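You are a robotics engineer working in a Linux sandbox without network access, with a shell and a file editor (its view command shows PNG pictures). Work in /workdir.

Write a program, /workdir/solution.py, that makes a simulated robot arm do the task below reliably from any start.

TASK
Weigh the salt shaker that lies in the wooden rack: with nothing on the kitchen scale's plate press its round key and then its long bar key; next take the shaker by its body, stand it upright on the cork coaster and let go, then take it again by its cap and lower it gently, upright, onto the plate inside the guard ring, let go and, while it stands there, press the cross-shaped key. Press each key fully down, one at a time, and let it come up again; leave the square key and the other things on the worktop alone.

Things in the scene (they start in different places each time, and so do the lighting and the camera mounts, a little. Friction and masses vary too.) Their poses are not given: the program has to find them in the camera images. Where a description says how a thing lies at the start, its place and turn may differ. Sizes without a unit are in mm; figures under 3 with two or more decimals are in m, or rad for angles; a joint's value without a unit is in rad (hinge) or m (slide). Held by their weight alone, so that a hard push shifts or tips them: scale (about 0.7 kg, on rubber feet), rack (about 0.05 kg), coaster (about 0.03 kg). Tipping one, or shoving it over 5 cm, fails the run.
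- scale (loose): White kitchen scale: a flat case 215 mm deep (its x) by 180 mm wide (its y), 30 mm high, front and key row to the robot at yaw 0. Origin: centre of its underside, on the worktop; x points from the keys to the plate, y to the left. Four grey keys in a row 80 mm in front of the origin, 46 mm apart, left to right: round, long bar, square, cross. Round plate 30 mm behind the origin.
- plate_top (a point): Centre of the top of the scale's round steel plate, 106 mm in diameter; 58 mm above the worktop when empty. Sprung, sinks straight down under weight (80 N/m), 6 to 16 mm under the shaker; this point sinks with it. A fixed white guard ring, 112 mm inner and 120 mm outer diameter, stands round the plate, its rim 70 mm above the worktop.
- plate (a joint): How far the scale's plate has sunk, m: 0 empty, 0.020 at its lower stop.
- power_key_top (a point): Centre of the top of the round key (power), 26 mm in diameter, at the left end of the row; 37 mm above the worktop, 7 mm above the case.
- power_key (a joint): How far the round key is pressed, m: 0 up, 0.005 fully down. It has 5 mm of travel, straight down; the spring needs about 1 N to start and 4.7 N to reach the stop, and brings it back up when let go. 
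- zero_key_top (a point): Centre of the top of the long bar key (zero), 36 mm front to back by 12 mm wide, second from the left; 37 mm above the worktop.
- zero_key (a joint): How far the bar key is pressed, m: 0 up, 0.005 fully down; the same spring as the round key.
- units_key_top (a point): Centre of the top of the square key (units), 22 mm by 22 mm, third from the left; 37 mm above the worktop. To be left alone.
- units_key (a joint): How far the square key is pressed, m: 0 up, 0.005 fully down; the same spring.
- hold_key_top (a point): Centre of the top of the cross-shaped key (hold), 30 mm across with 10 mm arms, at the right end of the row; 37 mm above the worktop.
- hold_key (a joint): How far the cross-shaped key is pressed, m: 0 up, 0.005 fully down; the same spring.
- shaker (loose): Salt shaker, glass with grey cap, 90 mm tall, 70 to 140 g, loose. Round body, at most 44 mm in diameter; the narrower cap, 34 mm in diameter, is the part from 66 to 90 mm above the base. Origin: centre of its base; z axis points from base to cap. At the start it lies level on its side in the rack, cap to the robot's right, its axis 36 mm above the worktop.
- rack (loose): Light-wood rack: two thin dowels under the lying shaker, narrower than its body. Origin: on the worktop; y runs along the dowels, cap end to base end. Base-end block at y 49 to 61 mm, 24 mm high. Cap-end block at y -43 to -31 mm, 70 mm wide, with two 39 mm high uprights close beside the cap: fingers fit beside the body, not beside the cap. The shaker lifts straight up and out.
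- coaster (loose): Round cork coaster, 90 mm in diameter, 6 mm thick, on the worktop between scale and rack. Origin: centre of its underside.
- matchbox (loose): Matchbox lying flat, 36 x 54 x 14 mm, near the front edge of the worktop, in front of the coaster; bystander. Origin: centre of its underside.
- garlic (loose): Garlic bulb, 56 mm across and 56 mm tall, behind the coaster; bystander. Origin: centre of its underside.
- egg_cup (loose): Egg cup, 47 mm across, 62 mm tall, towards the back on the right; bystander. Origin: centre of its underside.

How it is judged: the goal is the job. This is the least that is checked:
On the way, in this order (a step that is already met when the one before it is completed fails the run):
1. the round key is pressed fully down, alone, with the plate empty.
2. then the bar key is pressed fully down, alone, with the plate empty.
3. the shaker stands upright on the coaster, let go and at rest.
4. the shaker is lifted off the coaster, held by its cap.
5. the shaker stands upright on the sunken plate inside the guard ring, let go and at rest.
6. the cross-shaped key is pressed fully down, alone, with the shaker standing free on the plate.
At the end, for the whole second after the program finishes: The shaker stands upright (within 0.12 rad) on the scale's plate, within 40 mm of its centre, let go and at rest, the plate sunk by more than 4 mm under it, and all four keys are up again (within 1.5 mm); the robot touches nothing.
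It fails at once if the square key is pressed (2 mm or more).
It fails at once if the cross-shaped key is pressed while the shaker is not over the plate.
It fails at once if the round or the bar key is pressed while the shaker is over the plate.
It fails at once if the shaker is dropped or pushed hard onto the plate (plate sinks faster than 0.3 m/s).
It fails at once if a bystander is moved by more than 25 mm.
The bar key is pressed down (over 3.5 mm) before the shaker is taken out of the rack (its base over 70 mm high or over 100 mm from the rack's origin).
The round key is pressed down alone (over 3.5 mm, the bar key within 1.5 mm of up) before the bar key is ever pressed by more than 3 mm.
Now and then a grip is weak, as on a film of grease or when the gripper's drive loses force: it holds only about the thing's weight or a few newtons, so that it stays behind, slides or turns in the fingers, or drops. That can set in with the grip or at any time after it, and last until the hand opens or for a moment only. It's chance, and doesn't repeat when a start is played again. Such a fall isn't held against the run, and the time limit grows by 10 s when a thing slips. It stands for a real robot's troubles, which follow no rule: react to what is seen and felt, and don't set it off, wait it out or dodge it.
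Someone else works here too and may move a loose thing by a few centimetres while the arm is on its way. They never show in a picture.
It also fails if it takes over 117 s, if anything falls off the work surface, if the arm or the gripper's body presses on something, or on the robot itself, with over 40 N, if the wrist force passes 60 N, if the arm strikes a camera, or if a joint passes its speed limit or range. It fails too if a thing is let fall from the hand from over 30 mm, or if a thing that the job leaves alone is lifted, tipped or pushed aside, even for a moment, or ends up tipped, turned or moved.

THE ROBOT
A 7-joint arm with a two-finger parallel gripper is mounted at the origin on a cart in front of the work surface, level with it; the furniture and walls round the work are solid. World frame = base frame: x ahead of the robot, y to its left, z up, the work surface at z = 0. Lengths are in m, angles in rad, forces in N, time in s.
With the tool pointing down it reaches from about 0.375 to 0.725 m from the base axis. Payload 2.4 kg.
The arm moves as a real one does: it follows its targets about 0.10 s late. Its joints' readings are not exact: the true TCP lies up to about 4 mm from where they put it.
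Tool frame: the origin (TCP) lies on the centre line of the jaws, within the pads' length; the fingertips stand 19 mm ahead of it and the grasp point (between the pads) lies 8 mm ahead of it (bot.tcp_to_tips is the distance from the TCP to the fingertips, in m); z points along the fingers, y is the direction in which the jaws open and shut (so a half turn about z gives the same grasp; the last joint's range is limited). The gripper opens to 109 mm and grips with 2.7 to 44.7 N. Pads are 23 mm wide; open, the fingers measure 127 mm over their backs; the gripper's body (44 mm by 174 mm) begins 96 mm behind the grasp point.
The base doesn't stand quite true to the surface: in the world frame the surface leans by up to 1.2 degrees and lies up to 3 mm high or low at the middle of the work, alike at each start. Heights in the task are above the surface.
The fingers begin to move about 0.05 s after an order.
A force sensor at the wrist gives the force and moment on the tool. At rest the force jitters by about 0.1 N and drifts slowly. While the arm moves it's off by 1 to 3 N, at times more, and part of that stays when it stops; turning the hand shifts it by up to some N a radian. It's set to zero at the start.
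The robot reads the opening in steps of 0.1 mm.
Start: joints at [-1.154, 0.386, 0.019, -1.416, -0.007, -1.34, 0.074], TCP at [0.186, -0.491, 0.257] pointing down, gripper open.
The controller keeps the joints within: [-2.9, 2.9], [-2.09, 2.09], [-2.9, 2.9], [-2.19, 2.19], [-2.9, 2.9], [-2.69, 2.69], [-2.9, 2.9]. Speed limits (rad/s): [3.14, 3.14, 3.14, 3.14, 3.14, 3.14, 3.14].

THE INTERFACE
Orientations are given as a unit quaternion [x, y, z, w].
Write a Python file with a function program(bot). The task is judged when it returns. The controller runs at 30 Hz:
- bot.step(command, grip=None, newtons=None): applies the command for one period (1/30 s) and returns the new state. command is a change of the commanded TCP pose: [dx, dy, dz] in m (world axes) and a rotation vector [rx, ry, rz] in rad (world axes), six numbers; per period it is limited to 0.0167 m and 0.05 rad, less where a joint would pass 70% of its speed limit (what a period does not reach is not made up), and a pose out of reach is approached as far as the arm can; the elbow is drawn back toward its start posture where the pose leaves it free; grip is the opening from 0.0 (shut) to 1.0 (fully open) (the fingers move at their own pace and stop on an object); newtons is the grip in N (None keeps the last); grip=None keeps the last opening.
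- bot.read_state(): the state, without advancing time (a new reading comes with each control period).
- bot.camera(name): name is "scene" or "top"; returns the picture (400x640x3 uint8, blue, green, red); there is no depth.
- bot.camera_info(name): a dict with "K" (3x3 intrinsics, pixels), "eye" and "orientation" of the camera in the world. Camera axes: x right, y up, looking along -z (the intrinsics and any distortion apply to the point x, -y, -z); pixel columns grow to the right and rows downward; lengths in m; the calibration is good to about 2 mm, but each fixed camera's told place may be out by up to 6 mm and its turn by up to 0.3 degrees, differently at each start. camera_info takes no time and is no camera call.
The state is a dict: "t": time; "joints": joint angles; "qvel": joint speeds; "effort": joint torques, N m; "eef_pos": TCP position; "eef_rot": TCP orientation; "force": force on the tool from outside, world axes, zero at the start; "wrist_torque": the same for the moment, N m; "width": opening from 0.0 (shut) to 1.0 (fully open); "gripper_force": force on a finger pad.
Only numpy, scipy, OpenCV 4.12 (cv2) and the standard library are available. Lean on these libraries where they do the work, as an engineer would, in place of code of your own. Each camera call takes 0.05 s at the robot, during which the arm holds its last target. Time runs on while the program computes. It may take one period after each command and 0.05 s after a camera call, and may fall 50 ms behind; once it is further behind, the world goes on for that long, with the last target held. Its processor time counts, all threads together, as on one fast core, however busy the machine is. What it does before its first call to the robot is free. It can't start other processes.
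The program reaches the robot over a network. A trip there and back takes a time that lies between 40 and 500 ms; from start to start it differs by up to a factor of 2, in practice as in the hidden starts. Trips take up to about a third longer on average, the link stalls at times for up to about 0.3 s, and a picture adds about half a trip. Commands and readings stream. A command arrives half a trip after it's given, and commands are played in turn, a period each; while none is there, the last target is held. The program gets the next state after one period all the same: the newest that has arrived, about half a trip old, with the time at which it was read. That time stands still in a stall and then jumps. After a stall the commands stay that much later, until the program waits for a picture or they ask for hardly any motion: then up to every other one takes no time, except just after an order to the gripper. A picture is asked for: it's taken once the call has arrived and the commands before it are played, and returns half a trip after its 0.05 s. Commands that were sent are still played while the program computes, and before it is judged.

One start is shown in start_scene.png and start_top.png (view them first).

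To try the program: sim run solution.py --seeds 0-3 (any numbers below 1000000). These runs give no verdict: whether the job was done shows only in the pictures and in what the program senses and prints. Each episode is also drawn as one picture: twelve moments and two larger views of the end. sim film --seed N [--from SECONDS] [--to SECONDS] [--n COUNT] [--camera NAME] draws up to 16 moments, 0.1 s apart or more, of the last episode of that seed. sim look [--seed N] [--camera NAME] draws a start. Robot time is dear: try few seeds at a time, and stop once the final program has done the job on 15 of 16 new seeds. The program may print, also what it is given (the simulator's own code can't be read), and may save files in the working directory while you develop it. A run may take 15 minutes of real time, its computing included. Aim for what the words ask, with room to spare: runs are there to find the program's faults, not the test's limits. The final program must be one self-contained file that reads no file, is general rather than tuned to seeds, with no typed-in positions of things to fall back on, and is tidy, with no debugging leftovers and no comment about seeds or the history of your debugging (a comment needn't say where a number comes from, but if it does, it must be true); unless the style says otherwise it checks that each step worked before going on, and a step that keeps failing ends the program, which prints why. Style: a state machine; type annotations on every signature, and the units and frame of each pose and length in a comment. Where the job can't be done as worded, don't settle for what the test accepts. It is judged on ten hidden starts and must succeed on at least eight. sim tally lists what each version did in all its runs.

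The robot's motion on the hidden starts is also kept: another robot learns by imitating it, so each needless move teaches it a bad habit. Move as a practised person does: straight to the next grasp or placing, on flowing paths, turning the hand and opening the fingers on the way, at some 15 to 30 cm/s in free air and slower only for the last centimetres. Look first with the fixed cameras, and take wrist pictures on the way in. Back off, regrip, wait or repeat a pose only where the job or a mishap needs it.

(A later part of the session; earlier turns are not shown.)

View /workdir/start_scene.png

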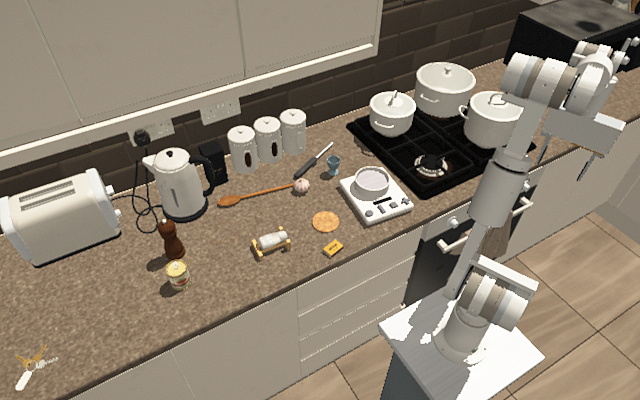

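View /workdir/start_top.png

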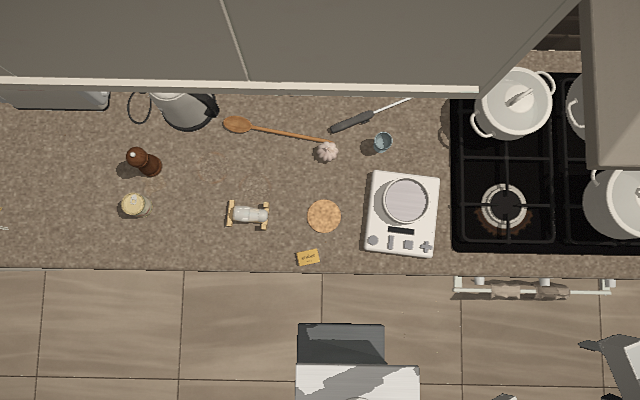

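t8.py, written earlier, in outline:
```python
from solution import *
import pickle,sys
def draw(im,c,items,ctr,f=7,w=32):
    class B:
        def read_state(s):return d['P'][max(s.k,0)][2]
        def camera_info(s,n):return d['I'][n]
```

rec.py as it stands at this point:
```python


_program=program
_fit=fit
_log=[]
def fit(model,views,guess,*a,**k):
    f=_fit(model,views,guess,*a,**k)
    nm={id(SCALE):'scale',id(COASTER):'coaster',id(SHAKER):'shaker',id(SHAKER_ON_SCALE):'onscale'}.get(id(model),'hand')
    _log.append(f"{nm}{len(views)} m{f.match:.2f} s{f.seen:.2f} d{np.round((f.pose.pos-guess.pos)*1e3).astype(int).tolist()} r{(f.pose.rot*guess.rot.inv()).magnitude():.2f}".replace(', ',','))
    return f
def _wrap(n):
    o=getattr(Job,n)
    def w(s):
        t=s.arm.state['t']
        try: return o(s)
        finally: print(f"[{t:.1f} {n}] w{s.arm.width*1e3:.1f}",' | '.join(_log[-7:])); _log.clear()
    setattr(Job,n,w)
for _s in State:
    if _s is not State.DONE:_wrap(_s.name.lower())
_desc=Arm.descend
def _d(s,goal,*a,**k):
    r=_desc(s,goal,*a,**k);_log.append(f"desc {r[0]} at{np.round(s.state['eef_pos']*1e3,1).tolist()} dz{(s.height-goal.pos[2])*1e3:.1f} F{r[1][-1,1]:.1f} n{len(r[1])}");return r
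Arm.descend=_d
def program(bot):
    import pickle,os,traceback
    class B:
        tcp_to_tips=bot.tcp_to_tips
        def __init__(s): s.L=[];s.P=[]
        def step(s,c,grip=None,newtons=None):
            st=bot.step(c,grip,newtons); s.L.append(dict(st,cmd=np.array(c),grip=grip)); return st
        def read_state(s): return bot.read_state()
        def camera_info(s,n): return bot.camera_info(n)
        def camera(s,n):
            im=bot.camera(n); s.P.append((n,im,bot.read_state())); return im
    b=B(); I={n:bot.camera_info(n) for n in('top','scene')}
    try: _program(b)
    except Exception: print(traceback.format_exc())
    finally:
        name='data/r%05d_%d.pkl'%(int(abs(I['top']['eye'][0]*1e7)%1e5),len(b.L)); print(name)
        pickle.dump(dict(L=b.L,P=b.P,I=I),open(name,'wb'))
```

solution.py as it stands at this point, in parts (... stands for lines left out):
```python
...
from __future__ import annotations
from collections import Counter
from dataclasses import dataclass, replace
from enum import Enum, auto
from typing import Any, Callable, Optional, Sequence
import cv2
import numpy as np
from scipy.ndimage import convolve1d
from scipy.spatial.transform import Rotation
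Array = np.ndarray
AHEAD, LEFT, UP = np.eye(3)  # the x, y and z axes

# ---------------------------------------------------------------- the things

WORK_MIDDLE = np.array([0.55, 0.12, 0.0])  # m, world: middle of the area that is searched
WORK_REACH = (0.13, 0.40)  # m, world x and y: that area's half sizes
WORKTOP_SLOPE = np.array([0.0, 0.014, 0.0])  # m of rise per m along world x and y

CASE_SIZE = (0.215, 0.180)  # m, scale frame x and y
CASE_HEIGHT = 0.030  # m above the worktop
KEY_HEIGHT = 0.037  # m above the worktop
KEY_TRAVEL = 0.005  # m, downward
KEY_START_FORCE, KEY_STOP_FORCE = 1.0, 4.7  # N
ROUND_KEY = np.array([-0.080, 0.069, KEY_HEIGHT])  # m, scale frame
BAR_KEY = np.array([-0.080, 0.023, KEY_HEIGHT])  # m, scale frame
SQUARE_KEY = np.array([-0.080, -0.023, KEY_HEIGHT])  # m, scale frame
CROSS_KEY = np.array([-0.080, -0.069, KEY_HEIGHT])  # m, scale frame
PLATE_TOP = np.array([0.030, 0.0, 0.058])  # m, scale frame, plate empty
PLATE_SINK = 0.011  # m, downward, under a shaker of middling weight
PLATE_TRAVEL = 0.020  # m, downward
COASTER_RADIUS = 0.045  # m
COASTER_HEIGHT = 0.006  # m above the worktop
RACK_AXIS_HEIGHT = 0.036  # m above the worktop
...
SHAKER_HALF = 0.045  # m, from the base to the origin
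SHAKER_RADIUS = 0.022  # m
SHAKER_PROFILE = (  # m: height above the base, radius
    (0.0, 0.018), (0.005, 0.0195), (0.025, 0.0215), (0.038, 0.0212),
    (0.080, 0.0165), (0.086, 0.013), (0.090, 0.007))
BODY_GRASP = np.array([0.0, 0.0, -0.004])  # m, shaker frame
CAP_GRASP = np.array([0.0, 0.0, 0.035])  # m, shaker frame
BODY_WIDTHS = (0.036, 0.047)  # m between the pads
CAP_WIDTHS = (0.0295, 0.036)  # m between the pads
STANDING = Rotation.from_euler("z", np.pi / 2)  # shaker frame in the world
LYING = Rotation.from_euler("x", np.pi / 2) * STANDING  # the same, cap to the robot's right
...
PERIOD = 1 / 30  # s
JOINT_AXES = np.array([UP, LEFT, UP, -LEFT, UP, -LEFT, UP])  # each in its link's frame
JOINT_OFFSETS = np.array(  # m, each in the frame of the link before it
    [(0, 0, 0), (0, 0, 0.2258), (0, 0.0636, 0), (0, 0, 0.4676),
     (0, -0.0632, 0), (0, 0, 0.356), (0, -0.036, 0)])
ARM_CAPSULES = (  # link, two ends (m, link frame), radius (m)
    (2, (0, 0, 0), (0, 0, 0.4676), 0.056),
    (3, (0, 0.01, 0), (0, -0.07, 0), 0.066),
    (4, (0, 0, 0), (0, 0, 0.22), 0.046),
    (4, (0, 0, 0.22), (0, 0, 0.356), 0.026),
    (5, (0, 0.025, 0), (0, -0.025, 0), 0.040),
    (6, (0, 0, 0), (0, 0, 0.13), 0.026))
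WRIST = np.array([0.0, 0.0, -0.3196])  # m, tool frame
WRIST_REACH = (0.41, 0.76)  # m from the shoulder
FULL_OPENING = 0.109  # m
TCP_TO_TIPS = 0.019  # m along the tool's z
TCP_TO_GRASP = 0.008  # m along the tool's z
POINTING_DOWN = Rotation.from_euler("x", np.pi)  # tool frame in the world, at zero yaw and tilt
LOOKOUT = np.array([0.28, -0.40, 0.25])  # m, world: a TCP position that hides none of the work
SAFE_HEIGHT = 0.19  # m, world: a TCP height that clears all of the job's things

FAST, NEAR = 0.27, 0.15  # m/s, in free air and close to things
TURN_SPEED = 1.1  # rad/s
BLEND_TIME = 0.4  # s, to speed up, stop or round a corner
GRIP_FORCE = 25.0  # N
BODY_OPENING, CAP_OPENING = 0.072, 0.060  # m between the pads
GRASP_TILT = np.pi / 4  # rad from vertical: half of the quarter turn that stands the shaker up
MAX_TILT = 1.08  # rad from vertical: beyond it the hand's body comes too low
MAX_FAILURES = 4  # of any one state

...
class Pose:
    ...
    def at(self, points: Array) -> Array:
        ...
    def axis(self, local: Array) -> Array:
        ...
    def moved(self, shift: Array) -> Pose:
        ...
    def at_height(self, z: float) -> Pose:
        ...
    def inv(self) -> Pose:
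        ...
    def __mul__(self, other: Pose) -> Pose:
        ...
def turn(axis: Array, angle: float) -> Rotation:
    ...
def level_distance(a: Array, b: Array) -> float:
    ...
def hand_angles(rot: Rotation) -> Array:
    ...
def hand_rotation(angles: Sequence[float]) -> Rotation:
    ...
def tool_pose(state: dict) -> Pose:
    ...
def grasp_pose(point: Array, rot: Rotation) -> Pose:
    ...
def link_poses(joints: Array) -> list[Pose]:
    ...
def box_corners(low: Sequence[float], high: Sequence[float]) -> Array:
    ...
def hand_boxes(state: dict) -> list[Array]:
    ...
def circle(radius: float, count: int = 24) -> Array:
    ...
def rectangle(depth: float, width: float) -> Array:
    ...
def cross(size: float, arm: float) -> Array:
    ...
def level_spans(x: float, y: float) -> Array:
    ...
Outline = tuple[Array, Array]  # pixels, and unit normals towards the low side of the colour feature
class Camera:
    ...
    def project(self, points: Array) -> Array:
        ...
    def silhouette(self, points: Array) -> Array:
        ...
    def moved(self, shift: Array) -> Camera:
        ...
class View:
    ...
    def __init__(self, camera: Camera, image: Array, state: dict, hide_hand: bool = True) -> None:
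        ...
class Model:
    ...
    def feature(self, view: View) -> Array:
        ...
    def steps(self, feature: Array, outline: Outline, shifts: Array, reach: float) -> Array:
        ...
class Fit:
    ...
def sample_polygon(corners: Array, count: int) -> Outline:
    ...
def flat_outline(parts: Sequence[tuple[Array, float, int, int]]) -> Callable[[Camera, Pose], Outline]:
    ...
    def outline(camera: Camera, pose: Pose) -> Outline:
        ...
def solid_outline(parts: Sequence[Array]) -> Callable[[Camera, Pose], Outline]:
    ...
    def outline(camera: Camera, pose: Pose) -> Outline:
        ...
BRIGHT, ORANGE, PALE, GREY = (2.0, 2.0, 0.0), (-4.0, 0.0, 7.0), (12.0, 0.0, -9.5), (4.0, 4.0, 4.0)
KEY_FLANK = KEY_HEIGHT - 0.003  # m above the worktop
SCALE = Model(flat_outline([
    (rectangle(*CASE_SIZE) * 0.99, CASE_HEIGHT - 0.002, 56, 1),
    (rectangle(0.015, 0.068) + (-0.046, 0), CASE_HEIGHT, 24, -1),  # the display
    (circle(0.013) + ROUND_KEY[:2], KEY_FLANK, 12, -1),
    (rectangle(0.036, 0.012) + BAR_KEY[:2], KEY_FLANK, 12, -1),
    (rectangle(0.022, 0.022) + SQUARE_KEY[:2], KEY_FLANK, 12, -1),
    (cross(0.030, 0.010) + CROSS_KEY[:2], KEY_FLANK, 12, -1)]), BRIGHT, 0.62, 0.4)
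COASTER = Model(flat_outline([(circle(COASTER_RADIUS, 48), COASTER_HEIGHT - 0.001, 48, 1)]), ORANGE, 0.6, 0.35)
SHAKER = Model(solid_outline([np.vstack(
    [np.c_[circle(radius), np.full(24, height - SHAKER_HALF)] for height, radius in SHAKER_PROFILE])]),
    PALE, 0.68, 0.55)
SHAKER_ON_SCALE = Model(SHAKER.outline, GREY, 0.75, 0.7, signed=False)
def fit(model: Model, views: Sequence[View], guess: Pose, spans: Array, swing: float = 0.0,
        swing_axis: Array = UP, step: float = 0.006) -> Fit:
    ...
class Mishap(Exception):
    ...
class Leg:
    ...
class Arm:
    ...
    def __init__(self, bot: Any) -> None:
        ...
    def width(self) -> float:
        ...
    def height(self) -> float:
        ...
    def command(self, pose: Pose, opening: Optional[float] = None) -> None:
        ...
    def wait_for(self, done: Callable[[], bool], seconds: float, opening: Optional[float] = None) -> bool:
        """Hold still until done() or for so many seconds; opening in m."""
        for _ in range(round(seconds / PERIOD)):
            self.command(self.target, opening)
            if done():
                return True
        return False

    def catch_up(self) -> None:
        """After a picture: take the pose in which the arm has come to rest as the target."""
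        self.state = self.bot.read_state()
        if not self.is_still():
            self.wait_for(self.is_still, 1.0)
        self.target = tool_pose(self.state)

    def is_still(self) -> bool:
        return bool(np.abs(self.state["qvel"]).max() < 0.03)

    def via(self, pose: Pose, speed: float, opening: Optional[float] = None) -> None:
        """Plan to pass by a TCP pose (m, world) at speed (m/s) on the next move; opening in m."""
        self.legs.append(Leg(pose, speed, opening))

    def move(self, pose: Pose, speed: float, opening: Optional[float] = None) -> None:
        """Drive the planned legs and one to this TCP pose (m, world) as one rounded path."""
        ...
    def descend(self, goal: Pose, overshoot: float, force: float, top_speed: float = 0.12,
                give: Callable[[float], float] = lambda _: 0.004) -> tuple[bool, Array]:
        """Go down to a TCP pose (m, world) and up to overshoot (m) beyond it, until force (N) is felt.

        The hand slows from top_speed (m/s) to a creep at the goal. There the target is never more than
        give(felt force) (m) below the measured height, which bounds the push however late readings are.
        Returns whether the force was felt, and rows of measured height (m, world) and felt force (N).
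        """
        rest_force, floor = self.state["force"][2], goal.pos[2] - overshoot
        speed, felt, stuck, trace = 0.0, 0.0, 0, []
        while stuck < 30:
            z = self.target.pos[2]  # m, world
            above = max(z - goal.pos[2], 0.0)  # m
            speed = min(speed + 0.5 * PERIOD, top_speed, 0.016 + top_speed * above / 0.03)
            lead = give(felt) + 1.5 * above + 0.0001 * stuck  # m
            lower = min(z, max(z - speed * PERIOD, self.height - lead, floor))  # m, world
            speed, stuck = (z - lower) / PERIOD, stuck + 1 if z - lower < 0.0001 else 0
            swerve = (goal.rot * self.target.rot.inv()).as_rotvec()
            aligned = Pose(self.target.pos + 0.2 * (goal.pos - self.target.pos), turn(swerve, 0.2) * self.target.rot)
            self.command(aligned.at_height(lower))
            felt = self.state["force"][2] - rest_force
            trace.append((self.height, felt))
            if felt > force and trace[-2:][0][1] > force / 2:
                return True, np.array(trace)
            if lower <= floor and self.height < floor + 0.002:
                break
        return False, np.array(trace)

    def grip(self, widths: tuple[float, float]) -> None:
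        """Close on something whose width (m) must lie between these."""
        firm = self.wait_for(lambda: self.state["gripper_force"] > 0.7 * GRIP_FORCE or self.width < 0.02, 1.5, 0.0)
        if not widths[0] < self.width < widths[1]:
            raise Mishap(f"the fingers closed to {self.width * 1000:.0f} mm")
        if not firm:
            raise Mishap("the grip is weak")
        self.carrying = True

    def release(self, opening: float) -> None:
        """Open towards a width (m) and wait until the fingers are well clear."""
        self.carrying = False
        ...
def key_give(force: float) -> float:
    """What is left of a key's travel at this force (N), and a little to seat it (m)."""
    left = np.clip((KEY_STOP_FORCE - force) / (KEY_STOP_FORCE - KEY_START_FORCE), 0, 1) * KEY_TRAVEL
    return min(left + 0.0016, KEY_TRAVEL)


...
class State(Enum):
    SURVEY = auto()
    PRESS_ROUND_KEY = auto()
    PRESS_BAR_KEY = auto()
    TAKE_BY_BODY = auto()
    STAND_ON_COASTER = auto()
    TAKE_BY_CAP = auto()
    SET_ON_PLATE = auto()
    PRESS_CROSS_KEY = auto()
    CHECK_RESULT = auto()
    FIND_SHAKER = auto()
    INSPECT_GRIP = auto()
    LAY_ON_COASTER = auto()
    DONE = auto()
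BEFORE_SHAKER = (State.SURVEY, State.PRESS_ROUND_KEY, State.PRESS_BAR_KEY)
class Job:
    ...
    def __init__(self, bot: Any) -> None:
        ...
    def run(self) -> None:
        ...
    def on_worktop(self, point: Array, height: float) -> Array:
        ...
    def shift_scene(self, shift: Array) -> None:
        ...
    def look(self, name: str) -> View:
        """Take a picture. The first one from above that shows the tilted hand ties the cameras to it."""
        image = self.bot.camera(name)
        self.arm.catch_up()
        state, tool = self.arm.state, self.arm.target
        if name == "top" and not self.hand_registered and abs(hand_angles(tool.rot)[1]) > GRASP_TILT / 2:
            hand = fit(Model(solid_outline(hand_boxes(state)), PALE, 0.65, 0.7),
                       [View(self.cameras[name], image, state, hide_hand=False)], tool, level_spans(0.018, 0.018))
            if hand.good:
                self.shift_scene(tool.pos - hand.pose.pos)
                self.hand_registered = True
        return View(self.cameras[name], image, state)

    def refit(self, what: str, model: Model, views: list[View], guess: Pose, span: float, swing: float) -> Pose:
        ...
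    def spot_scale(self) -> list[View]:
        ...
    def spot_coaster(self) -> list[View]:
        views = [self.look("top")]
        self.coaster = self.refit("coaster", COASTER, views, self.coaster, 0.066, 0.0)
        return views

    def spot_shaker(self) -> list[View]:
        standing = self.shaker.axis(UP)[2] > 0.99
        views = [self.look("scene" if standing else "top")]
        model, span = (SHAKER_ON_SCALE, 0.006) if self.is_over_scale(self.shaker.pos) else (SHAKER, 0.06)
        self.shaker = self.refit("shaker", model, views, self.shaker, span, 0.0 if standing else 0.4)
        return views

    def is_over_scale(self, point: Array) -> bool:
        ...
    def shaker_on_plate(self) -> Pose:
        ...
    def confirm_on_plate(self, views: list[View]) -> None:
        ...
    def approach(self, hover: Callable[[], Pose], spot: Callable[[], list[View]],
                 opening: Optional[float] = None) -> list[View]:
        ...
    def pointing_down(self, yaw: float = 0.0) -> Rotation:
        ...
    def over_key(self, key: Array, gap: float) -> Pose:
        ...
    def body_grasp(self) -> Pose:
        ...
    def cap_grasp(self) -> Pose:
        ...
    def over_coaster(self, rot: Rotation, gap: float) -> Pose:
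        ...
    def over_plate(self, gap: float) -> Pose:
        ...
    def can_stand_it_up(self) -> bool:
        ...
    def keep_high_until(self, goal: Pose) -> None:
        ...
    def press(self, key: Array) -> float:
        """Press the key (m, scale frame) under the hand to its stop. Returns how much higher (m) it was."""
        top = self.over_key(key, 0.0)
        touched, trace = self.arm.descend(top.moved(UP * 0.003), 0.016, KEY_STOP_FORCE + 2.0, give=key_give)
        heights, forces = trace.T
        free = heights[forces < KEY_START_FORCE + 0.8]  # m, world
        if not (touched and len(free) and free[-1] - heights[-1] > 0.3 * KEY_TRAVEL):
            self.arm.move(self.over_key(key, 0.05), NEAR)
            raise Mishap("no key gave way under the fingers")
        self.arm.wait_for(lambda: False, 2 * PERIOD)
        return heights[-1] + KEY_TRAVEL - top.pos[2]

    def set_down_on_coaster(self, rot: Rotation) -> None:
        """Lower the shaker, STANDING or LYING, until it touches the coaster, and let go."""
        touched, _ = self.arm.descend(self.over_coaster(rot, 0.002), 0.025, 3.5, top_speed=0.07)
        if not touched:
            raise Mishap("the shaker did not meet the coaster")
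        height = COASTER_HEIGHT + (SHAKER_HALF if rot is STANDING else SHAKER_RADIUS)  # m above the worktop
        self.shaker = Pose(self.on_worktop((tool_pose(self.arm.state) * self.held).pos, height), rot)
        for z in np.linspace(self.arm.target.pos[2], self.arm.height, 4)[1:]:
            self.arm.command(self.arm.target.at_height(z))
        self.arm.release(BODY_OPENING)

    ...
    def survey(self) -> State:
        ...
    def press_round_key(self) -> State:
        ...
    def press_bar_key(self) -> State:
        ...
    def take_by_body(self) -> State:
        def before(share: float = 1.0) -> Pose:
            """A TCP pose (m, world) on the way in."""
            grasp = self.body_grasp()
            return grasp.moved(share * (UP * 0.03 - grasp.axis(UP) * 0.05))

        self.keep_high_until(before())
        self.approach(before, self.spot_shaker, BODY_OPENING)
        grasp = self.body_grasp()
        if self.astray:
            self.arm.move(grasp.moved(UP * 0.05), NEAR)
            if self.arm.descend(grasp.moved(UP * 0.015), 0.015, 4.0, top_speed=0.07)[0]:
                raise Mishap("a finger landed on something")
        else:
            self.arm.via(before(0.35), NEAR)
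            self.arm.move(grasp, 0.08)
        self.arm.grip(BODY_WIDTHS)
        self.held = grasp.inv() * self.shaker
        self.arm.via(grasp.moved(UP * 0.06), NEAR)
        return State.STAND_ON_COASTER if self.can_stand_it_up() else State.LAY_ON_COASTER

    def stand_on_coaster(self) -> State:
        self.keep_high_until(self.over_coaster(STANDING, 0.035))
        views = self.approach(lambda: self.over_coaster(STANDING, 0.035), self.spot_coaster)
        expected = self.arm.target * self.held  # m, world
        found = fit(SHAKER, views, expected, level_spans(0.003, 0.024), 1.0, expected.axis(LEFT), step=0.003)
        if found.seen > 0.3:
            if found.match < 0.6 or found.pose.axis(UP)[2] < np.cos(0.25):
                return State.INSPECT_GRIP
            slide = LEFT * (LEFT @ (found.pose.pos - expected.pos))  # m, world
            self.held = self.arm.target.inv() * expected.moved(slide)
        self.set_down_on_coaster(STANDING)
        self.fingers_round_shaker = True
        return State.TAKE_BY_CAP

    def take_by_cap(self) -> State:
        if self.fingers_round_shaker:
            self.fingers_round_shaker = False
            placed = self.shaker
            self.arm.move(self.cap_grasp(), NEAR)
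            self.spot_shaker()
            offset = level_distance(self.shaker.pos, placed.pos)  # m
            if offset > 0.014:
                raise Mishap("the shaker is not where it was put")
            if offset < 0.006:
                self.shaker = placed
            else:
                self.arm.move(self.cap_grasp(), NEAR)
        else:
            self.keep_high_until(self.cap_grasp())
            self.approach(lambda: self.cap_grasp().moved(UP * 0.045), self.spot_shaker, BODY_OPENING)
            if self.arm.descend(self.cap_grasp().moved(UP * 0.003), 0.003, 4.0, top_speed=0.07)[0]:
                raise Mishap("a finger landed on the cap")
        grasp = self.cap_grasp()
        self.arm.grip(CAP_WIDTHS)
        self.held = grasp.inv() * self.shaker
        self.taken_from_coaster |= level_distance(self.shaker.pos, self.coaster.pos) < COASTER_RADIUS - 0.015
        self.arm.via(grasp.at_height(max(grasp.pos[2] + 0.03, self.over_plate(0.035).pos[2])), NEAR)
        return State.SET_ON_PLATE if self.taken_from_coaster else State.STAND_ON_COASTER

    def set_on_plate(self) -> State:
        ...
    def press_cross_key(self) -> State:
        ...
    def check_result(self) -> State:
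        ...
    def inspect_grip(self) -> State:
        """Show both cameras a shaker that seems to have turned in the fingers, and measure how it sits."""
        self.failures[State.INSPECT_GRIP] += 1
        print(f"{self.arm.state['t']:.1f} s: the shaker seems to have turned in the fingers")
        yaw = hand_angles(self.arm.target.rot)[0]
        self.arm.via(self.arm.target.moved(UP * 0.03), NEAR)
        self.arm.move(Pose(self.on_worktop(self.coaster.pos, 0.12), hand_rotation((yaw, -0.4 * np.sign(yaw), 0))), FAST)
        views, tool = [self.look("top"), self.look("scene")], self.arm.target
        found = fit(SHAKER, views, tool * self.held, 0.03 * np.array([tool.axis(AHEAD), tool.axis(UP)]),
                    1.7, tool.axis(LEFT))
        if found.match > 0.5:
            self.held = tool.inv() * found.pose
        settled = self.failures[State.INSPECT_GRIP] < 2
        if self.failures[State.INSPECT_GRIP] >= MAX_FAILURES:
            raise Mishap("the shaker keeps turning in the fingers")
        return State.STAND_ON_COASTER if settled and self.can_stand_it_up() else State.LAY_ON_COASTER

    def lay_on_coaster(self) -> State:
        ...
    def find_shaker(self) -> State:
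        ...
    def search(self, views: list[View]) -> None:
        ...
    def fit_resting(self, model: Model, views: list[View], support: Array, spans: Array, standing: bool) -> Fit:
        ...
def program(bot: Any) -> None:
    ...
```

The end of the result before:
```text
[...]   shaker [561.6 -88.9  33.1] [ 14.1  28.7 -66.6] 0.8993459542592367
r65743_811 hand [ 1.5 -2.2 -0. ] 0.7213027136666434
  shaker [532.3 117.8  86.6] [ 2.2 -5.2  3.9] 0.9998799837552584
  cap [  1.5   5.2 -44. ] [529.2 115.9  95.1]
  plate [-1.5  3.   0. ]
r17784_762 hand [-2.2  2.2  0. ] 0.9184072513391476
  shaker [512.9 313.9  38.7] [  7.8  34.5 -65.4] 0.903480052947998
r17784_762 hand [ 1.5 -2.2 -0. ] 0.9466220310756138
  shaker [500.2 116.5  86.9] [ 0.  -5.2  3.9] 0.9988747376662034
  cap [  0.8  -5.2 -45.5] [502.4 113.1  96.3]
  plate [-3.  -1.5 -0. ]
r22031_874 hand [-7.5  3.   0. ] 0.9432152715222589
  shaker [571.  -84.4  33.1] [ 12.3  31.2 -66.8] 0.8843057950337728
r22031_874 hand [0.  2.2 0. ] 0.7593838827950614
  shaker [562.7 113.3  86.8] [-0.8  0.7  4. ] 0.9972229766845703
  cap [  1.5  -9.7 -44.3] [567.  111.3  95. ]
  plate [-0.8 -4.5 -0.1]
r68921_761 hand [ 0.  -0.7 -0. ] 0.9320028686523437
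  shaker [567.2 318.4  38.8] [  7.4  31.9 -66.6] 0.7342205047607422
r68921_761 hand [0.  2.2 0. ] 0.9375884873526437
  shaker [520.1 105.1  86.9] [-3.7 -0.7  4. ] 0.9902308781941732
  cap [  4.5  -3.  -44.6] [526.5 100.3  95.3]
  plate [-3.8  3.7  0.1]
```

```bash
cd /workdir; cat > t10.py <<'E'
from t8 import *
for n,t0,t1 in(('r22031_874',13.2,14.7),('r22031_874',22.3,24.1),('r03083',13.8,15.4),('p2',0,.4)):
    d=pickle.load(open(f'data/{n}.pkl','rb'))
    if n=='p2':
        for s in d[0][:8]: print(s['t'],s['eef_pos']*1e3,s['cp']*1e3)
        break
    p=np.cumsum([s['cmd'][:3] for s in d['L']],0)+d['L'][0]['eef_pos']+[0,-.0018,.0008]
    R=[(s['t'],c*1e3,s['eef_pos']*1e3,s['qvel']*100) for s,c in zip(d['L'],p)]+[(s['t'],'PIC',s['eef_pos']*1e3,s['qvel']*100) for _,_,s in d['P']]
    for r in sorted(R,key=lambda r:r[0]):
        if t0<r[0]<t1: print(round(r[0],2),*r[1:])
    print()
E
python3 t10.py
```

```text
13.22 [545.6 -53.4 106.6] [523.4  51.9 109.8] [-76.8  26.4   9.4  27.3  25.4 -41.5 -69.7]
13.26 [547.4 -62.2 106.5] [525.1  43.1 109.6] [-75.4  28.3   8.8  30.1  23.3 -43.3 -67.2]
13.27 [549.2 -71.  106.3] [525.6  40.9 109.5] [-75.2  28.8   8.7  30.2  22.4 -44.1 -66.1]
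13.29 [550.9 -79.8 106.1] [526.9  34.2 109.4] [-74.1  29.8   8.1  32.3  21.2 -44.9 -63.4]
13.32 [552.7 -88.4 105.9] [528.6  25.2 109.1] [-72.7  31.1   7.2  34.6  19.4 -46.3 -60.2]
13.4 [554.3 -96.3 105.7] [532.3   4.3 108.4] [-69.3  33.7   4.6  40.   14.9 -49.  -52.3]
13.43 [ 555.7 -103.4  105.6] [533.9  -5.4 108. ] [-70.1  35.1   9.1  42.2   7.7 -49.7 -44.2]
13.47 [ 556.9 -109.3  105.5] [535.6 -14.5 107.8] [-68.2  36.4   9.9  44.7  12.7 -51.5 -44.7]
13.49 [ 557.7 -113.7  105.4] [536.9 -21.3 107.6] [-65.7  37.4   9.7  46.5  10.2 -52.1 -41.9]
13.53 [ 558.3 -116.7  105.3] [538.6 -30.1 107.4] [-63.4  38.6  10.1  49.2   9.2 -53.7 -39.6]
13.55 [ 558.7 -118.4  105.3] [539.9 -36.6 107.2] [-61.5  39.3  10.7  50.6   7.3 -54.1 -37.5]
13.58 [ 558.9 -119.3  105.3] [541.6 -45.2 107. ] [-59.6  40.2  11.2  52.5   6.4 -55.4 -34.5]
13.63 [ 558.9 -119.6  105.2] [544.2 -58.  106.7] [-59.7  42.   12.1  56.3   3.8 -56.3 -31.2]
13.67 [ 558.9 -119.6  105.2] [545.9 -66.8 106.5] [-57.9  43.5  11.8  58.7   3.5 -57.2 -28.8]
14.15 PIC [ 558.  -121.1  105.7] [ 3.6  0.8  1.5  0.6  0.8 -0.3  0.1]
14.2 [ 558.9 -119.6  105.2] [ 558.5 -119.7  105.7] [ 4.2  0.4  1.2  0.6  0.8 -0.2 -0. ]
14.23 [ 558.9 -119.6  105.2] [ 558.8 -118.6  105.8] [ 1.8  0.7  2.5 -0.2  4.7 -1.2 -1.9]
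14.27 [ 558.9 -119.6  105.2] [ 559.  -118.2  105.9] [ 0.2  0.4  0.1  0.4 -2.2  0.5 -0. ]
14.29 [ 558.9 -119.6  105.2] [ 559.  -118.3  105.8] [-0.3  0.7 -0.2  0.3  0.1 -0.1 -0.1]
14.32 [ 558.9 -119.6  105.2] [ 559.  -118.4  105.7] [ 0.3  0.1 -0.   0.2 -0.5  0.   0.4]
14.36 [ 559.  -119.5  105. ] [ 559.  -118.3  105.7] [ 0.5  0.4 -0.2 -0.   0.   0.3 -0.5]
14.39 [ 559.2 -119.1  104.4] [ 559.1 -118.2  105.7] [-0.2  0.4  0.1  0.2  0.4  0.2  0.5]
14.4 [ 559.4 -118.5  103.3] [ 559.1 -118.2  105.7] [-0.3  0.3 -0.3 -0.1 -0.1  0.2  0.1]
14.43 [ 559.9 -117.5  101.5] [ 559.1 -118.3  105.6] [-0.1  0.1  0.   0.3  0.2 -0.3  0.2]
14.48 [ 560.6 -116.1   99. ] [ 559.1 -118.2  105.6] [ 0.2  0.3  0.6  0.1 -0.1  0.  -0.1]
14.53 [ 561.4 -114.3   95.9] [ 559.2 -118.   105.6] [ 0.3  0.5  1.3  0.1  0.2 -0.1  0.1]
14.57 [ 562.3 -112.3   92.2] [ 559.3 -117.7  105.7] [-0.4  0.2  2.5  0.1  0.2 -0.2 -0. ]
14.6 [ 563.4 -110.    88.2] [ 559.5 -117.4  105.9] [-0.9  0.1  2.5 -0.1 -0.3 -0.2  1. ]
14.62 [ 564.5 -107.6   84. ] [ 559.6 -117.3  106. ] [-1.7 -0.2  2.6  0.1 -0.1 -0.1  1.3]
14.66 [ 565.6 -105.2   79.8] [ 559.6 -117.3  106. ] [-2.1 -0.1  2.8  0.1 -1.9  0.5  1. ]
14.69 [ 566.7 -102.9   75.6] [ 559.7 -117.5  106. ] [-1.9  0.4  2.4  0.1 -1.4  2.9  1. ]

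22.31 [566.2 111.4  70.8] [565.3 114.3  46.7] [-14.5 -27.   10.  -16.9  16.5  25.  -16.6]
22.34 [566.2 111.2  73.1] [565.1 114.6  47.5] [-21.3 -37.6  13.6 -22.5  22.   33.2 -23.9]
22.37 [566.3 111.   75.3] [565.1 114.6  48.4] [-26.5 -45.2  16.  -25.9  26.6  39.7 -28. ]
22.4 [566.3 110.8  77.6] [565.1 114.5  50.1] [-34.1 -53.6  19.2 -30.1  32.8  46.4 -34.5]
22.42 [566.4 110.6  79.8] [565.2 114.5  51. ] [-37.2 -57.1  20.3 -31.6  35.   48.8 -37.7]
22.45 [566.4 110.4  82.1] [565.3 114.1  53.2] [-43.3 -61.9  23.2 -33.9  40.2  52.7 -43.2]
22.51 [566.5 110.2  84.3] [565.7 113.3  57.6] [-51.3 -64.5  26.9 -34.6  46.6  54.7 -50.9]
22.53 [566.5 110.   86.5] [565.8 112.9  59.5] [-53.4 -64.1  28.5 -33.9  48.5  54.2 -54.2]
22.56 [566.5 109.8  88.5] [566.  112.5  61.4] [-55.6 -63.1  29.7 -33.3  51.5  53.7 -56.6]
22.59 [566.6 109.6  90.2] [566.1 112.1  63.9] [-58.7 -61.6  31.5 -32.7  53.9  52.3 -59.7]
22.62 [566.6 109.5  91.7] [566.1 111.8  65.6] [-60.4 -60.5  33.2 -31.4  55.9  51.3 -62.5]
22.67 [566.6 109.4  92.8] [566.2 111.3  69.1] [-64.6 -57.3  35.3 -29.3  60.1  48.  -66.9]
22.7 [566.6 109.3  93.5] [566.2 111.   71.4] [-67.6 -55.1  36.6 -27.9  62.7  46.2 -70.2]
22.73 [566.6 109.3  94. ] [566.3 110.7  73.7] [-70.  -53.   37.8 -26.4  65.9  43.7 -73.3]
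22.77 [566.6 109.3  94.2] [566.3 110.4  76.6] [-72.9 -50.3  40.  -24.9  69.5  41.  -77.1]
22.81 [566.6 109.3  94.2] [566.3 110.1  78.8] [-75.8 -47.4  41.7 -23.5  72.1  37.9 -80. ]
22.84 [566.6 109.3  94.2] [566.3 109.9  81.1] [-78.2 -45.   42.7 -22.   74.9  35.6 -83.2]
23.3 PIC [567.  111.3  95. ] [ 1.5  0.5  3.7  0.3  5.4  2.7 -8.6]
23.37 [566.6 109.3  94.2] [566.6 110.9  95. ] [-0.8  0.3 -0.1 -0.1  0.5 -1.3  1.8]
23.4 [566.6 109.3  94.2] [566.4 110.9  94.9] [ 0.8 -0.3 -0.5  0.  -0.6 -1.9  0. ]
23.43 [566.6 109.3  94.2] [566.2 111.1  95. ] [ 0.6 -0.4  0.8 -0.  -0.3 -1.5 -0.2]
23.47 [566.6 109.3  94.2] [566.1 111.1  94.9] [-0.4  0.5 -0.1 -0.1 -2.2 -0.5 -0.2]
23.5 [566.6 109.3  94.2] [566.2 110.9  95. ] [-0.  -0.2 -1.6 -0.  -0.9  0.1  0.3]
23.53 [566.6 109.3  94.2] [566.2 110.7  95. ] [ 0.1  0.1 -0.7 -0.1  0.7  0.2  0.7]
23.55 [566.6 109.3  94.2] [566.2 110.7  95. ] [-0.2  0.1 -0.5 -0.1 -0.3  0.1 -0.2]
23.58 [566.6 109.3  94.2] [566.2 110.5  95. ] [ 0.1 -0.2 -0.9  0.4 -0.4  0.3  0.1]
23.63 [566.6 109.3  94.2] [566.2 110.3  95. ] [-0.   0.1 -1.2 -0.4 -0.4  0.1  0.3]
23.67 [566.6 109.3  94.2] [566.3 110.3  95.1] [ 0.2  0.2 -1.2 -0.4  0.5  0.   0.3]
23.7 [566.6 109.3  94.2] [566.3 110.1  95. ] [-0.2  0.2 -1.   0.3  1.   0.2 -0.1]
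23.73 [566.6 109.3  94.2] [566.3 109.9  95.1] [ 0.3  0.1 -1.5  0.1  0.7  0.3  0.3]
23.77 [566.6 109.3  94.2] [566.3 109.7  95.1] [-0.1  0.  -1.4 -0.1  0.9  0.1  0.2]
23.8 [566.6 109.3  94.2] [566.3 109.5  95.1] [ 0.1 -0.1 -1.5  0.2  0.7  0.4 -0.5]
23.83 [566.6 109.3  94.2] [566.4 109.3  95.1] [-0.   0.2 -1.7  0.5  1.1  0.5 -0.7]
23.87 [566.6 109.3  94.2] [566.4 109.1  95.1] [ 0.5  0.1 -1.6 -0.1  1.1  0.4 -1.1]
23.9 [566.6 109.3  94.2] [566.4 109.   95.1] [ 0.5  0.1 -1.7 -0.1  1.   0.5 -0.7]
23.93 [566.6 109.3  94.2] [566.4 109.   95.1] [ 0.7  0.1 -1.6 -0.2  1.2 -0.  -0.9]
23.95 [566.6 109.3  94.2] [566.4 108.9  95.2] [ 0.8 -0.1 -1.3 -0.1  0.6  0.5 -0.4]
23.98 [566.6 109.3  94.2] [566.5 108.9  95.2] [ 0.8 -0.  -1.9  0.5  0.9  4.4 -2.9]
24.03 [566.6 109.3  94.2] [567.  109.1  95.2] [ 1.4 -0.  -1.7 -0.1 -0.1 -1.6 -2.1]
24.06 [566.6 109.3  94.2] [567.  109.1  95.2] [ 0.8 -0.  -1.5 -0.2  1.2  0.4  1.2]
24.08 [566.6 109.3  94.3] [567.  109.1  95.2] [ 0.8 -0.2 -1.8  0.3  0.4  0.3 -1. ]

13.83 [539.2  87.4 118.9] [525.9 155.3 121.5] [ -84.6   18.1   10.6    9.4   33.5  -34.5 -107.1]
13.86 [540.8  78.5 118.6] [527.1 147.9 121. ] [ -85.4   19.8   14.7   13.5   29.5  -37.4 -102.3]
13.89 [542.4  69.7 118.3] [528.7 138.7 120.6] [-83.1  22.   15.   17.4  27.9 -41.  -98.3]
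13.93 [543.9  60.8 117.9] [530.6 127.5 120.1] [-79.9  24.6  14.6  21.4  25.6 -44.  -93.4]
13.97 [545.5  52.  117.6] [532.1 118.8 119.8] [-76.9  26.9  14.2  24.5  22.3 -46.8 -89.5]
14.0 [547.1  43.1 117.3] [533.5 110.3 119.4] [-75.5  28.1  15.2  27.2  20.4 -48.9 -92.5]
14.03 [548.6  34.3 116.9] [535.  101.8 119.1] [-74.7  30.2  13.8  30.4  16.6 -51.  -88.8]
14.06 [550.2  25.4 116.6] [536.2  95.2 118.8] [-73.7  32.   13.2  32.8  14.7 -52.9 -86.4]
14.1 [551.8  16.5 116.3] [538.1  84.  118.4] [-71.3  33.9  13.3  36.7  12.  -55.4 -81.8]
14.14 [553.3   7.7 116. ] [540.1  73.  117.9] [-68.8  35.9  13.1  40.7   8.9 -57.9 -72.2]
14.17 [554.9  -0.9 115.6] [541.2  66.4 117.6] [-67.7  37.3  13.2  43.    7.7 -59.2 -69.9]
14.2 [556.3  -9.  115.3] [542.8  57.6 117.3] [-66.   38.8  13.2  45.6   5.2 -61.  -66.9]
14.23 [557.6 -16.4 115.1] [544.3  48.7 116.9] [-63.9  40.6  13.1  49.    3.3 -62.5 -63.8]
14.26 [558.7 -22.7 114.8] [545.5  42.1 116.6] [-62.7  41.9  13.3  51.    1.8 -64.1 -61.6]
14.29 [559.6 -27.7 114.6] [547.   33.3 116.3] [-60.8  43.2  13.6  54.4  -0.1 -65.9 -58.7]
14.34 [560.3 -31.4 114.5] [549.4  20.2 115.8] [-57.9  44.8  14.1  58.3  -0.1 -67.9 -54.9]
14.35 [560.7 -33.8 114.4] [549.9  18.1 115.8] [-57.5  45.7  14.   59.   -0.2 -68.3 -54.3]
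14.39 [561.  -35.2 114.4] [551.9   7.3 115.4] [-54.2  46.3  13.9  61.1  -4.4 -67.8 -46.4]
14.43 [561.1 -35.9 114.3] [553.8  -3.4 114.9] [-51.3  45.   14.   61.   -5.5 -65.9 -40.7]
14.47 [561.1 -36.1 114.3] [555.4 -14.  114.4] [-49.2  41.1  12.5  56.7  -5.5 -59.  -34.1]
14.5 [561.1 -36.1 114.3] [556.3 -20.4 114.1] [-47.1  37.5  11.3  52.3  -5.4 -54.  -29.6]
14.53 [561.1 -36.1 114.3] [556.9 -26.6 113.5] [-35.   33.5   4.5  47.  -16.6 -45.5 -20.7]
14.82 PIC [560.3 -37.5 114.4] [ 3.2  0.2  1.1  0.9  0.8 -0.9  0. ]
15.11 PIC [561.1 -34.5 114.8] [-0.3  0.1 -0.2  0.2 -0.3 -0.1  0.5]
15.15 [561.1 -36.1 114.3] [561.1 -34.7 114.7] [ 0.1  0.2  0.1 -0.   1.2 -0.1  0.2]
15.18 [561.1 -36.  114.1] [561.1 -34.7 114.7] [ 0.1  0.4  0.2  0.6 -0.1  0.2  0.4]
15.22 [561.1 -35.8 113.6] [561.1 -34.7 114.7] [-0.2  0.  -0.2  0.1  0.1 -0.2 -0. ]
15.23 [561.  -35.5 112.6] [561.2 -34.8 114.7] [-0.4  0.2  0.1  0.1  0.  -0.   0.5]
15.28 [560.9 -34.9 110.9] [561.2 -35.  114.7] [-0.9  0.   0.2  0.   0.2 -0.1  0.1]
15.31 [560.8 -34.1 108.6] [561.2 -35.1 114.7] [-0.6 -0.1  0.1  0.3  0.2  0.1  0.1]
15.35 [560.6 -33.  105.5] [561.2 -35.2 114.7] [-0.7  0.1 -0.2  0.   0.4  0.   0.1]
15.38 [560.4 -31.7 101.8] [561.2 -35.3 114.6] [-0.2  0.2 -0.2 -0.1  0.5 -0.1 -0. ]

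0.0 [ 185.8 -489.2  256.3] [ 185.8 -489.   256.2]
0.0 [ 185.8 -489.2  256.3] [ 186.1 -488.4  256.1]
0.0167 [ 185.8 -489.2  256.3] [ 186.4 -487.4  256. ]
0.0583 [ 185.8 -489.2  256.3] [ 186.9 -486.1  255.7]
0.0917 [ 185.8 -489.2  256.3] [ 187.6 -484.3  255.4]
0.1167 [ 185.8 -489.2  256.3] [ 188.3 -482.2  255.1]
0.15 [ 185.8 -489.2  256.3] [ 189.3 -479.8  254.7]
0.1917 [ 185.8 -489.3  256.5] [ 190.3 -477.   254.2]
```

```bash
cd /workdir; python3 - <<'E'
s=open('solution.py').read()
def rep(a,b):
    global s
    assert s.count(a)==1,(a,s.count(a)); s=s.replace(a,b)
rep("BLEND_TIME = 0.4  # s, to speed up, stop or round a corner","BLEND_TIME = 14 * PERIOD  # s, to speed up, stop or round a corner\nSETTLE_TIME = 0.17  # s, for the arm to catch up with its target")
rep("WORKTOP_SLOPE = np.array([0.0, 0.014, 0.0])","WORKTOP_SLOPE = np.array([0.0, 0.013, 0.0])")
a=s.index("    def catch_up(self)");b=s.index("    def via(self")
s=s[:a]+'''    def settle(self) -> None:
        self.wait_for(lambda: False, SETTLE_TIME)

    def catch_up(self) -> None:
        """After a picture, when all commands are played: correct the target for motion that was cut short."""
        self.state = self.bot.read_state()
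        if self.is_off_target():
            self.wait_for(lambda: np.abs(self.state["qvel"]).max() < 0.02, 1.0)
        self.target = tool_pose(self.state) if self.is_off_target() else self.target.at_height(self.height)

    def is_off_target(self) -> bool:
        error = self.target.inv() * tool_pose(self.state)  # m, commanded tool frame
        return bool(np.linalg.norm(error.pos) > 0.006 or error.rot.magnitude() > 0.03)

'''+s[b:]
rep("""        speed, felt, stuck, trace = 0.0, 0.0, 0, []
        while stuck < 30:
            z = self.target.pos[2]  # m, world
""","""        speed, felt, blocked, trace = 0.0, 0.0, 0, []
        while blocked < 40:
            z, height, time = self.target.pos[2], self.height, self.state["t"]  # m, world; s
""")
rep("""            lead = give(felt) + 1.5 * above + 0.0001 * stuck  # m
            lower = min(z, max(z - speed * PERIOD, self.height - lead, floor))  # m, world
            speed, stuck = (z - lower) / PERIOD, stuck + 1 if z - lower < 0.0001 else 0
""","""            lead = give(felt) + 1.5 * above + 0.0001 * blocked  # m
            lower = min(z, max(z - speed * PERIOD, height - lead, floor))  # m, world
            speed = (z - lower) / PERIOD
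""")
rep("""            trace.append((self.height, felt))
""","""            trace.append((self.height, felt))
            blocked += self.state["t"] > time and max(z - lower, height - self.height) < 0.00015
""")
rep("left + 0.0016","left + 0.0006")
rep("""        self.arm.wait_for(lambda: False, 2 * PERIOD)
""","")
rep("""            raise Mishap("the grip is weak")
""","""            raise Mishap("the grip is weak")
        self.target = tool_pose(self.state)
""")
rep("state, tool = self.arm.state, self.arm.target","state, tool = self.arm.state, tool_pose(self.arm.state)")
rep("""        views = [self.look("top")]
        self.coaster""","""        self.arm.settle()
        views = [self.look("top")]
        self.coaster""")
rep("""        views = [self.look("scene" if standing""","""        self.arm.settle()
        views = [self.look("scene" if standing""")
rep("""        self.held = grasp.inv() * self.shaker
        self.arm.via(grasp.moved(UP * 0.06), NEAR)""","""        self.arm.via(grasp.moved(UP * 0.06), NEAR)""")
rep("self.arm.grip(BODY_WIDTHS)","self.grip(BODY_WIDTHS)")
rep("""        self.arm.grip(CAP_WIDTHS)
        self.held = grasp.inv() * self.shaker
""","""        self.grip(CAP_WIDTHS)
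""")
rep("""    def set_down_on_coaster(""",'''    def grip(self, widths: tuple[float, float]) -> None:
        """Close on the shaker where it is that wide (m), and note how it sits; the jaws centre it."""
        self.arm.grip(widths)
        held = self.arm.target.inv() * self.shaker
        self.held = Pose(held.pos * (1, 0, 1), held.rot)

    def set_down_on_coaster(''')
rep("""        expected = self.arm.target * self.held  # m, world
        found = fit(SHAKER, views, expected, level_spans(0.003, 0.024), 1.0""","""        tool = tool_pose(self.arm.state)
        expected = tool * self.held  # m, world
        found = fit(SHAKER, views, expected, np.array([0.024 * LEFT]), 1.0""")
rep("""            slide = LEFT * (LEFT @ (found.pose.pos - expected.pos))  # m, world
            self.held = self.arm.target.inv() * expected.moved(slide)""","""            self.held = tool.inv() * Pose(found.pose.pos, expected.rot)""")
rep("""        views, tool = [self.look("top"), self.look("scene")], self.arm.target""","""        self.arm.settle()
        views, tool = [self.look("top"), self.look("scene")], tool_pose(self.arm.state)""")
open('solution.py','w').write(s)

r=open('rec.py').read()
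r=r.replace("""            st=bot.step(c,grip,newtons);""","""            if INJ.get('drop') and _grips[0]>=INJ['drop'][0] and s.k<99999:
                s.k+=1;k=s.k-INJ['drop'][1]*30
                if 0<k<=4: grip=(_w[0]+.008)/.109
                elif 4<k<=6: grip=0.
            st=bot.step(c,grip,newtons);""").replace("s.L=[];s.P=[]","s.L=[];s.P=[];s.k=0")
r=r.replace("def program(bot):","""_grips=[0];_w=[0];_g=Job.grip
def _grip(s,w):
    _g(s,w);_grips[0]+=1;_w[0]=s.arm.width
    if INJ.get('turn') and _grips[0]==1:
        c=Pose(UP*.008,turn(LEFT,INJ['turn']))*Pose(-UP*.008,Rotation.identity()); s.held=c*s.held
Job.grip=_grip
def program(bot):""")
open('rec.py','w').write(r)
E
cat > go.sh <<'E'
#!/bin/bash
# go.sh seeds "{injection}"
f=dev_$RANDOM.py; (cat solution.py; echo "INJ=${2:-dict()}"; cat rec.py) > $f; sim run $f --seeds $1; rm $f
E
chmod +x go.sh; ./go.sh 6-9
```

```text
seed 6: ran (32.2 s, 0.17 s of it while the program computed)
  peaks (forces smoothed over 0.04 s; joint_speed as a share of its limit): {'wrist_N': 10.94, 'joint_speed': 0.41}
  printed:
    [0.0 survey] w109.0 scale1 m0.86 s1.00 d[23,132,2] r0.06 | scale1 m0.91 s1.00 d[7,5,0] r0.00 | coaster1 m0.92 s1.00 d[-37,-64,-1] r0.00 | coaster1 m0.98 s1.00 d[7,4,0] r0.00 | shaker1 m0.95 s1.00 d[43,-283,-4] r0.11 | shaker1 m0.98 s1.00 d[5,3,0] r0.02
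    [0.5 press_round_key] w0.5 scale1 m0.92 s0.80 d[-1,1,0] r0.00 | desc True at[499.2, 326.7, 54.7] dz-7.0 F6.8 n52
    [6.6 press_bar_key] w0.5 scale1 m0.91 s0.60 d[-1,0,0] r0.01 | desc True at[496.2, 281.7, 54.0] dz-8.1 F7.0 n53
    [9.5 take_by_body] w40.6 hand1 m0.93 s0.95 d[5,1,0] r0.00 | shaker1 m0.95 s0.94 d[0,0,0] r0.01
    [14.4 stand_on_coaster] w47.6 coaster1 m0.93 s0.65 d[-1,0,0] r0.00 | shaker1 m0.97 s0.50 d[0,-4,0] r0.05 | desc True at[510.0, 64.9, 50.6] dz-4.9 F3.7 n52
    [19.6 take_by_cap] w32.2 shaker1 m0.99 s0.62 d[-2,-3,0] r0.00
    [22.0 set_on_plate] w49.2 scale1 m0.90 s0.98 d[2,-1,0] r0.01 | desc False at[600.6, 250.5, 140.2] dz-9.1 F0.8 n48
    [26.1 press_cross_key] w0.5 scale1 m0.86 s0.95 d[0,1,0] r0.00 | onscale1 m0.95 s1.00 d[-14,2,0] r0.00 | desc True at[486.9, 190.1, 52.7] dz-8.2 F8.8 n52
    [29.6 check_result] w0.5 scale1 m0.86 s0.95 d[0,-1,0] r0.00 | onscale1 m0.95 s1.00 d[-14,3,0] r0.00
    Done after 30.8 s: the shaker stands on the plate, the cross key was pressed.
    data/r46787_800.pkl
seed 7: ran (32.84 s, 0.21 s of it while the program computed)
  peaks (forces smoothed over 0.04 s; joint_speed as a share of its limit): {'wrist_N': 10.42, 'joint_speed': 0.44}
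  printed:
    [0.0 survey] w109.0 scale1 m0.95 s1.00 d[35,226,3] r0.24 | scale1 m0.94 s1.00 d[-8,3,0] r0.00 | coaster1 m0.94 s1.00 d[-5,22,0] r0.00 | coaster1 m0.96 s1.00 d[-10,1,0] r0.00 | shaker1 m0.93 s1.00 d[25,-192,-3] r0.09 | shaker1 m0.94 s1.00 d[-14,4,0] r0.02
    [0.5 press_round_key] w0.5 scale1 m0.95 s0.88 d[1,0,0] r0.00 | desc True at[520.6, 432.2, 56.0] dz-7.1 F6.9 n51
    [7.0 press_bar_key] w0.5 scale1 m0.94 s0.78 d[-1,0,0] r0.00 | desc True at[508.6, 387.5, 55.5] dz-8.0 F7.1 n70
    [10.4 take_by_body] w40.9 hand1 m0.96 s0.95 d[-4,1,0] r0.00 | shaker1 m0.93 s1.00 d[0,0,0] r0.00
    [15.4 stand_on_coaster] w44.9 coaster1 m0.95 s0.67 d[0,0,0] r0.00 | shaker1 m1.00 s0.52 d[0,-3,0] r0.03 | desc True at[544.5, 150.5, 51.1] dz-6.5 F4.8 n55
    [20.5 take_by_cap] w32.0 shaker1 m0.94 s0.60 d[0,-1,0] r0.00
    [22.7 set_on_plate] w36.1 scale1 m0.91 s1.00 d[1,0,0] r0.00 | desc False at[614.2, 338.5, 140.8] dz-9.4 F1.2 n49
    [26.8 press_cross_key] w0.5 scale1 m0.87 s0.88 d[0,-1,0] r0.00 | onscale1 m0.97 s1.00 d[-1,-1,0] r0.00 | desc True at[490.6, 297.8, 54.2] dz-8.0 F8.5 n52
    [30.3 check_result] w0.5 scale1 m0.87 s0.88 d[0,1,0] r0.00 | onscale1 m0.96 s1.00 d[-1,-2,0] r0.00
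    Done after 31.4 s: the shaker stands on the plate, the cross key was pressed.
    data/r13348_831.pkl
seed 8: ran (33.53 s, 0.12 s of it while the program computed)
  peaks (forces smoothed over 0.04 s; joint_speed as a share of its limit): {'wrist_N': 9.51, 'joint_speed': 0.52}; upsets: ['scale was moved 16 mm at 4.2 s']
  printed:
    [0.0 survey] w109.0 scale1 m0.84 s1.00 d[22,225,3] r0.19 | scale1 m0.90 s1.00 d[9,1,0] r0.01 | coaster1 m0.84 s1.00 d[36,12,0] r0.00 | coaster1 m0.95 s1.00 d[10,-1,0] r0.00 | shaker1 m0.89 s1.00 d[18,-228,-3] r0.00 | shaker1 m0.94 s1.00 d[9,-1,0] r0.05
    [0.5 press_round_key] w0.5 scale1 m0.89 s0.91 d[9,15,0] r0.00 | scale1 m0.90 s0.87 d[0,0,0] r0.00 | desc True at[520.3, 440.6, 56.2] dz-7.0 F6.9 n56
    [7.8 press_bar_key] w0.5 scale1 m0.88 s0.73 d[-2,0,0] r0.00 | desc True at[510.2, 395.3, 55.6] dz-8.0 F7.8 n70
    [11.2 take_by_body] w40.5 hand1 m0.94 s0.95 d[3,-4,0] r0.00 | shaker1 m0.91 s1.00 d[0,0,0] r0.00
    [16.4 stand_on_coaster] w45.5 coaster1 m0.88 s0.69 d[0,0,0] r0.00 | shaker1 m0.99 s0.50 d[0,-2,0] r0.00 | desc True at[587.7, 142.1, 52.7] dz-4.9 F4.0 n48
    [21.3 take_by_cap] w32.0 shaker1 m1.00 s0.58 d[1,-1,0] r0.00
    [23.5 set_on_plate] w38.9 scale1 m0.88 s1.00 d[1,0,0] r0.00 | desc False at[612.0, 357.6, 140.9] dz-9.5 F1.0 n55
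    [27.8 press_cross_key] w0.5 scale1 m0.78 s0.88 d[1,0,0] r0.01 | onscale1 m0.94 s1.00 d[-4,-1,0] r0.00 | desc True at[492.9, 309.0, 54.3] dz-8.1 F8.5 n49
    [31.0 check_result] w0.5 scale1 m0.80 s0.88 d[-1,1,0] r0.00 | onscale1 m0.94 s1.00 d[-4,-2,0] r0.00
    Done after 32.1 s: the shaker stands on the plate, the cross key was pressed.
    data/r56912_851.pkl
seed 9: ran (31.82 s, 0.07 s of it while the program computed)
  peaks (forces smoothed over 0.04 s; joint_speed as a share of its limit): {'wrist_N': 19.79, 'joint_speed': 0.42}; upsets: ['scale was moved 22 mm at 2.9 s']
  printed:
    [0.0 survey] w109.0 scale1 m0.87 s1.00 d[46,-232,-3] r0.02 | scale1 m0.87 s1.00 d[-11,4,0] r0.00 | coaster1 m0.91 s1.00 d[3,-1,0] r0.00 | coaster1 m0.91 s1.00 d[-10,3,0] r0.00 | shaker1 m0.93 s1.00 d[20,201,3] r0.26 | shaker1 m0.99 s1.00 d[-11,3,0] r0.03
    [0.6 press_round_key] w0.5 scale1 m0.92 s0.88 d[-19,-9,0] r0.00 | scale1 m0.92 s0.72 d[0,1,0] r0.01 | desc True at[491.8, -50.0, 49.3] dz-7.5 F8.0 n60
    [6.6 press_bar_key] w0.5 scale1 m0.90 s0.61 d[0,-1,0] r0.01 | desc True at[491.8, -95.7, 48.6] dz-8.1 F10.6 n43
    [9.2 take_by_body] w40.5 hand1 m0.92 s0.91 d[1,4,0] r0.00 | shaker1 m0.91 s1.00 d[0,1,0] r0.01
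    [13.7 stand_on_coaster] w44.6 coaster1 m0.94 s0.65 d[0,0,0] r0.00 | shaker1 m0.98 s0.46 d[0,-2,0] r0.02 | desc True at[547.4, 122.5, 52.8] dz-3.7 F4.7 n53
    [18.9 take_by_cap] w32.0 shaker1 m0.98 s0.60 d[1,-3,0] r0.00
    [21.3 set_on_plate] w39.0 scale1 m0.90 s0.99 d[1,-4,0] r0.03 | desc False at[600.6, -128.4, 133.9] dz-9.5 F1.5 n54
    [25.8 press_cross_key] w0.5 scale1 m0.86 s0.98 d[0,2,0] r0.02 | onscale1 m0.95 s1.00 d[-2,-4,0] r0.00 | desc True at[489.5, -192.0, 47.4] dz-8.0 F9.4 n51
    [29.2 check_result] w0.5 scale1 m0.86 s0.98 d[0,0,0] r0.00 | onscale1 m0.93 s1.00 d[-1,-4,0] r0.00
    Done after 30.4 s: the shaker stands on the plate, the cross key was pressed.
    data/r44686_780.pkl
seed 6 drawn, picture: /workdir/pics/film_14_6.png
seed 7 drawn, picture: /workdir/pics/film_14_7.png
seed 8 drawn, picture: /workdir/pics/film_14_8.png
seed 9 drawn, picture: /workdir/pics/film_14_9.png
4 run
```

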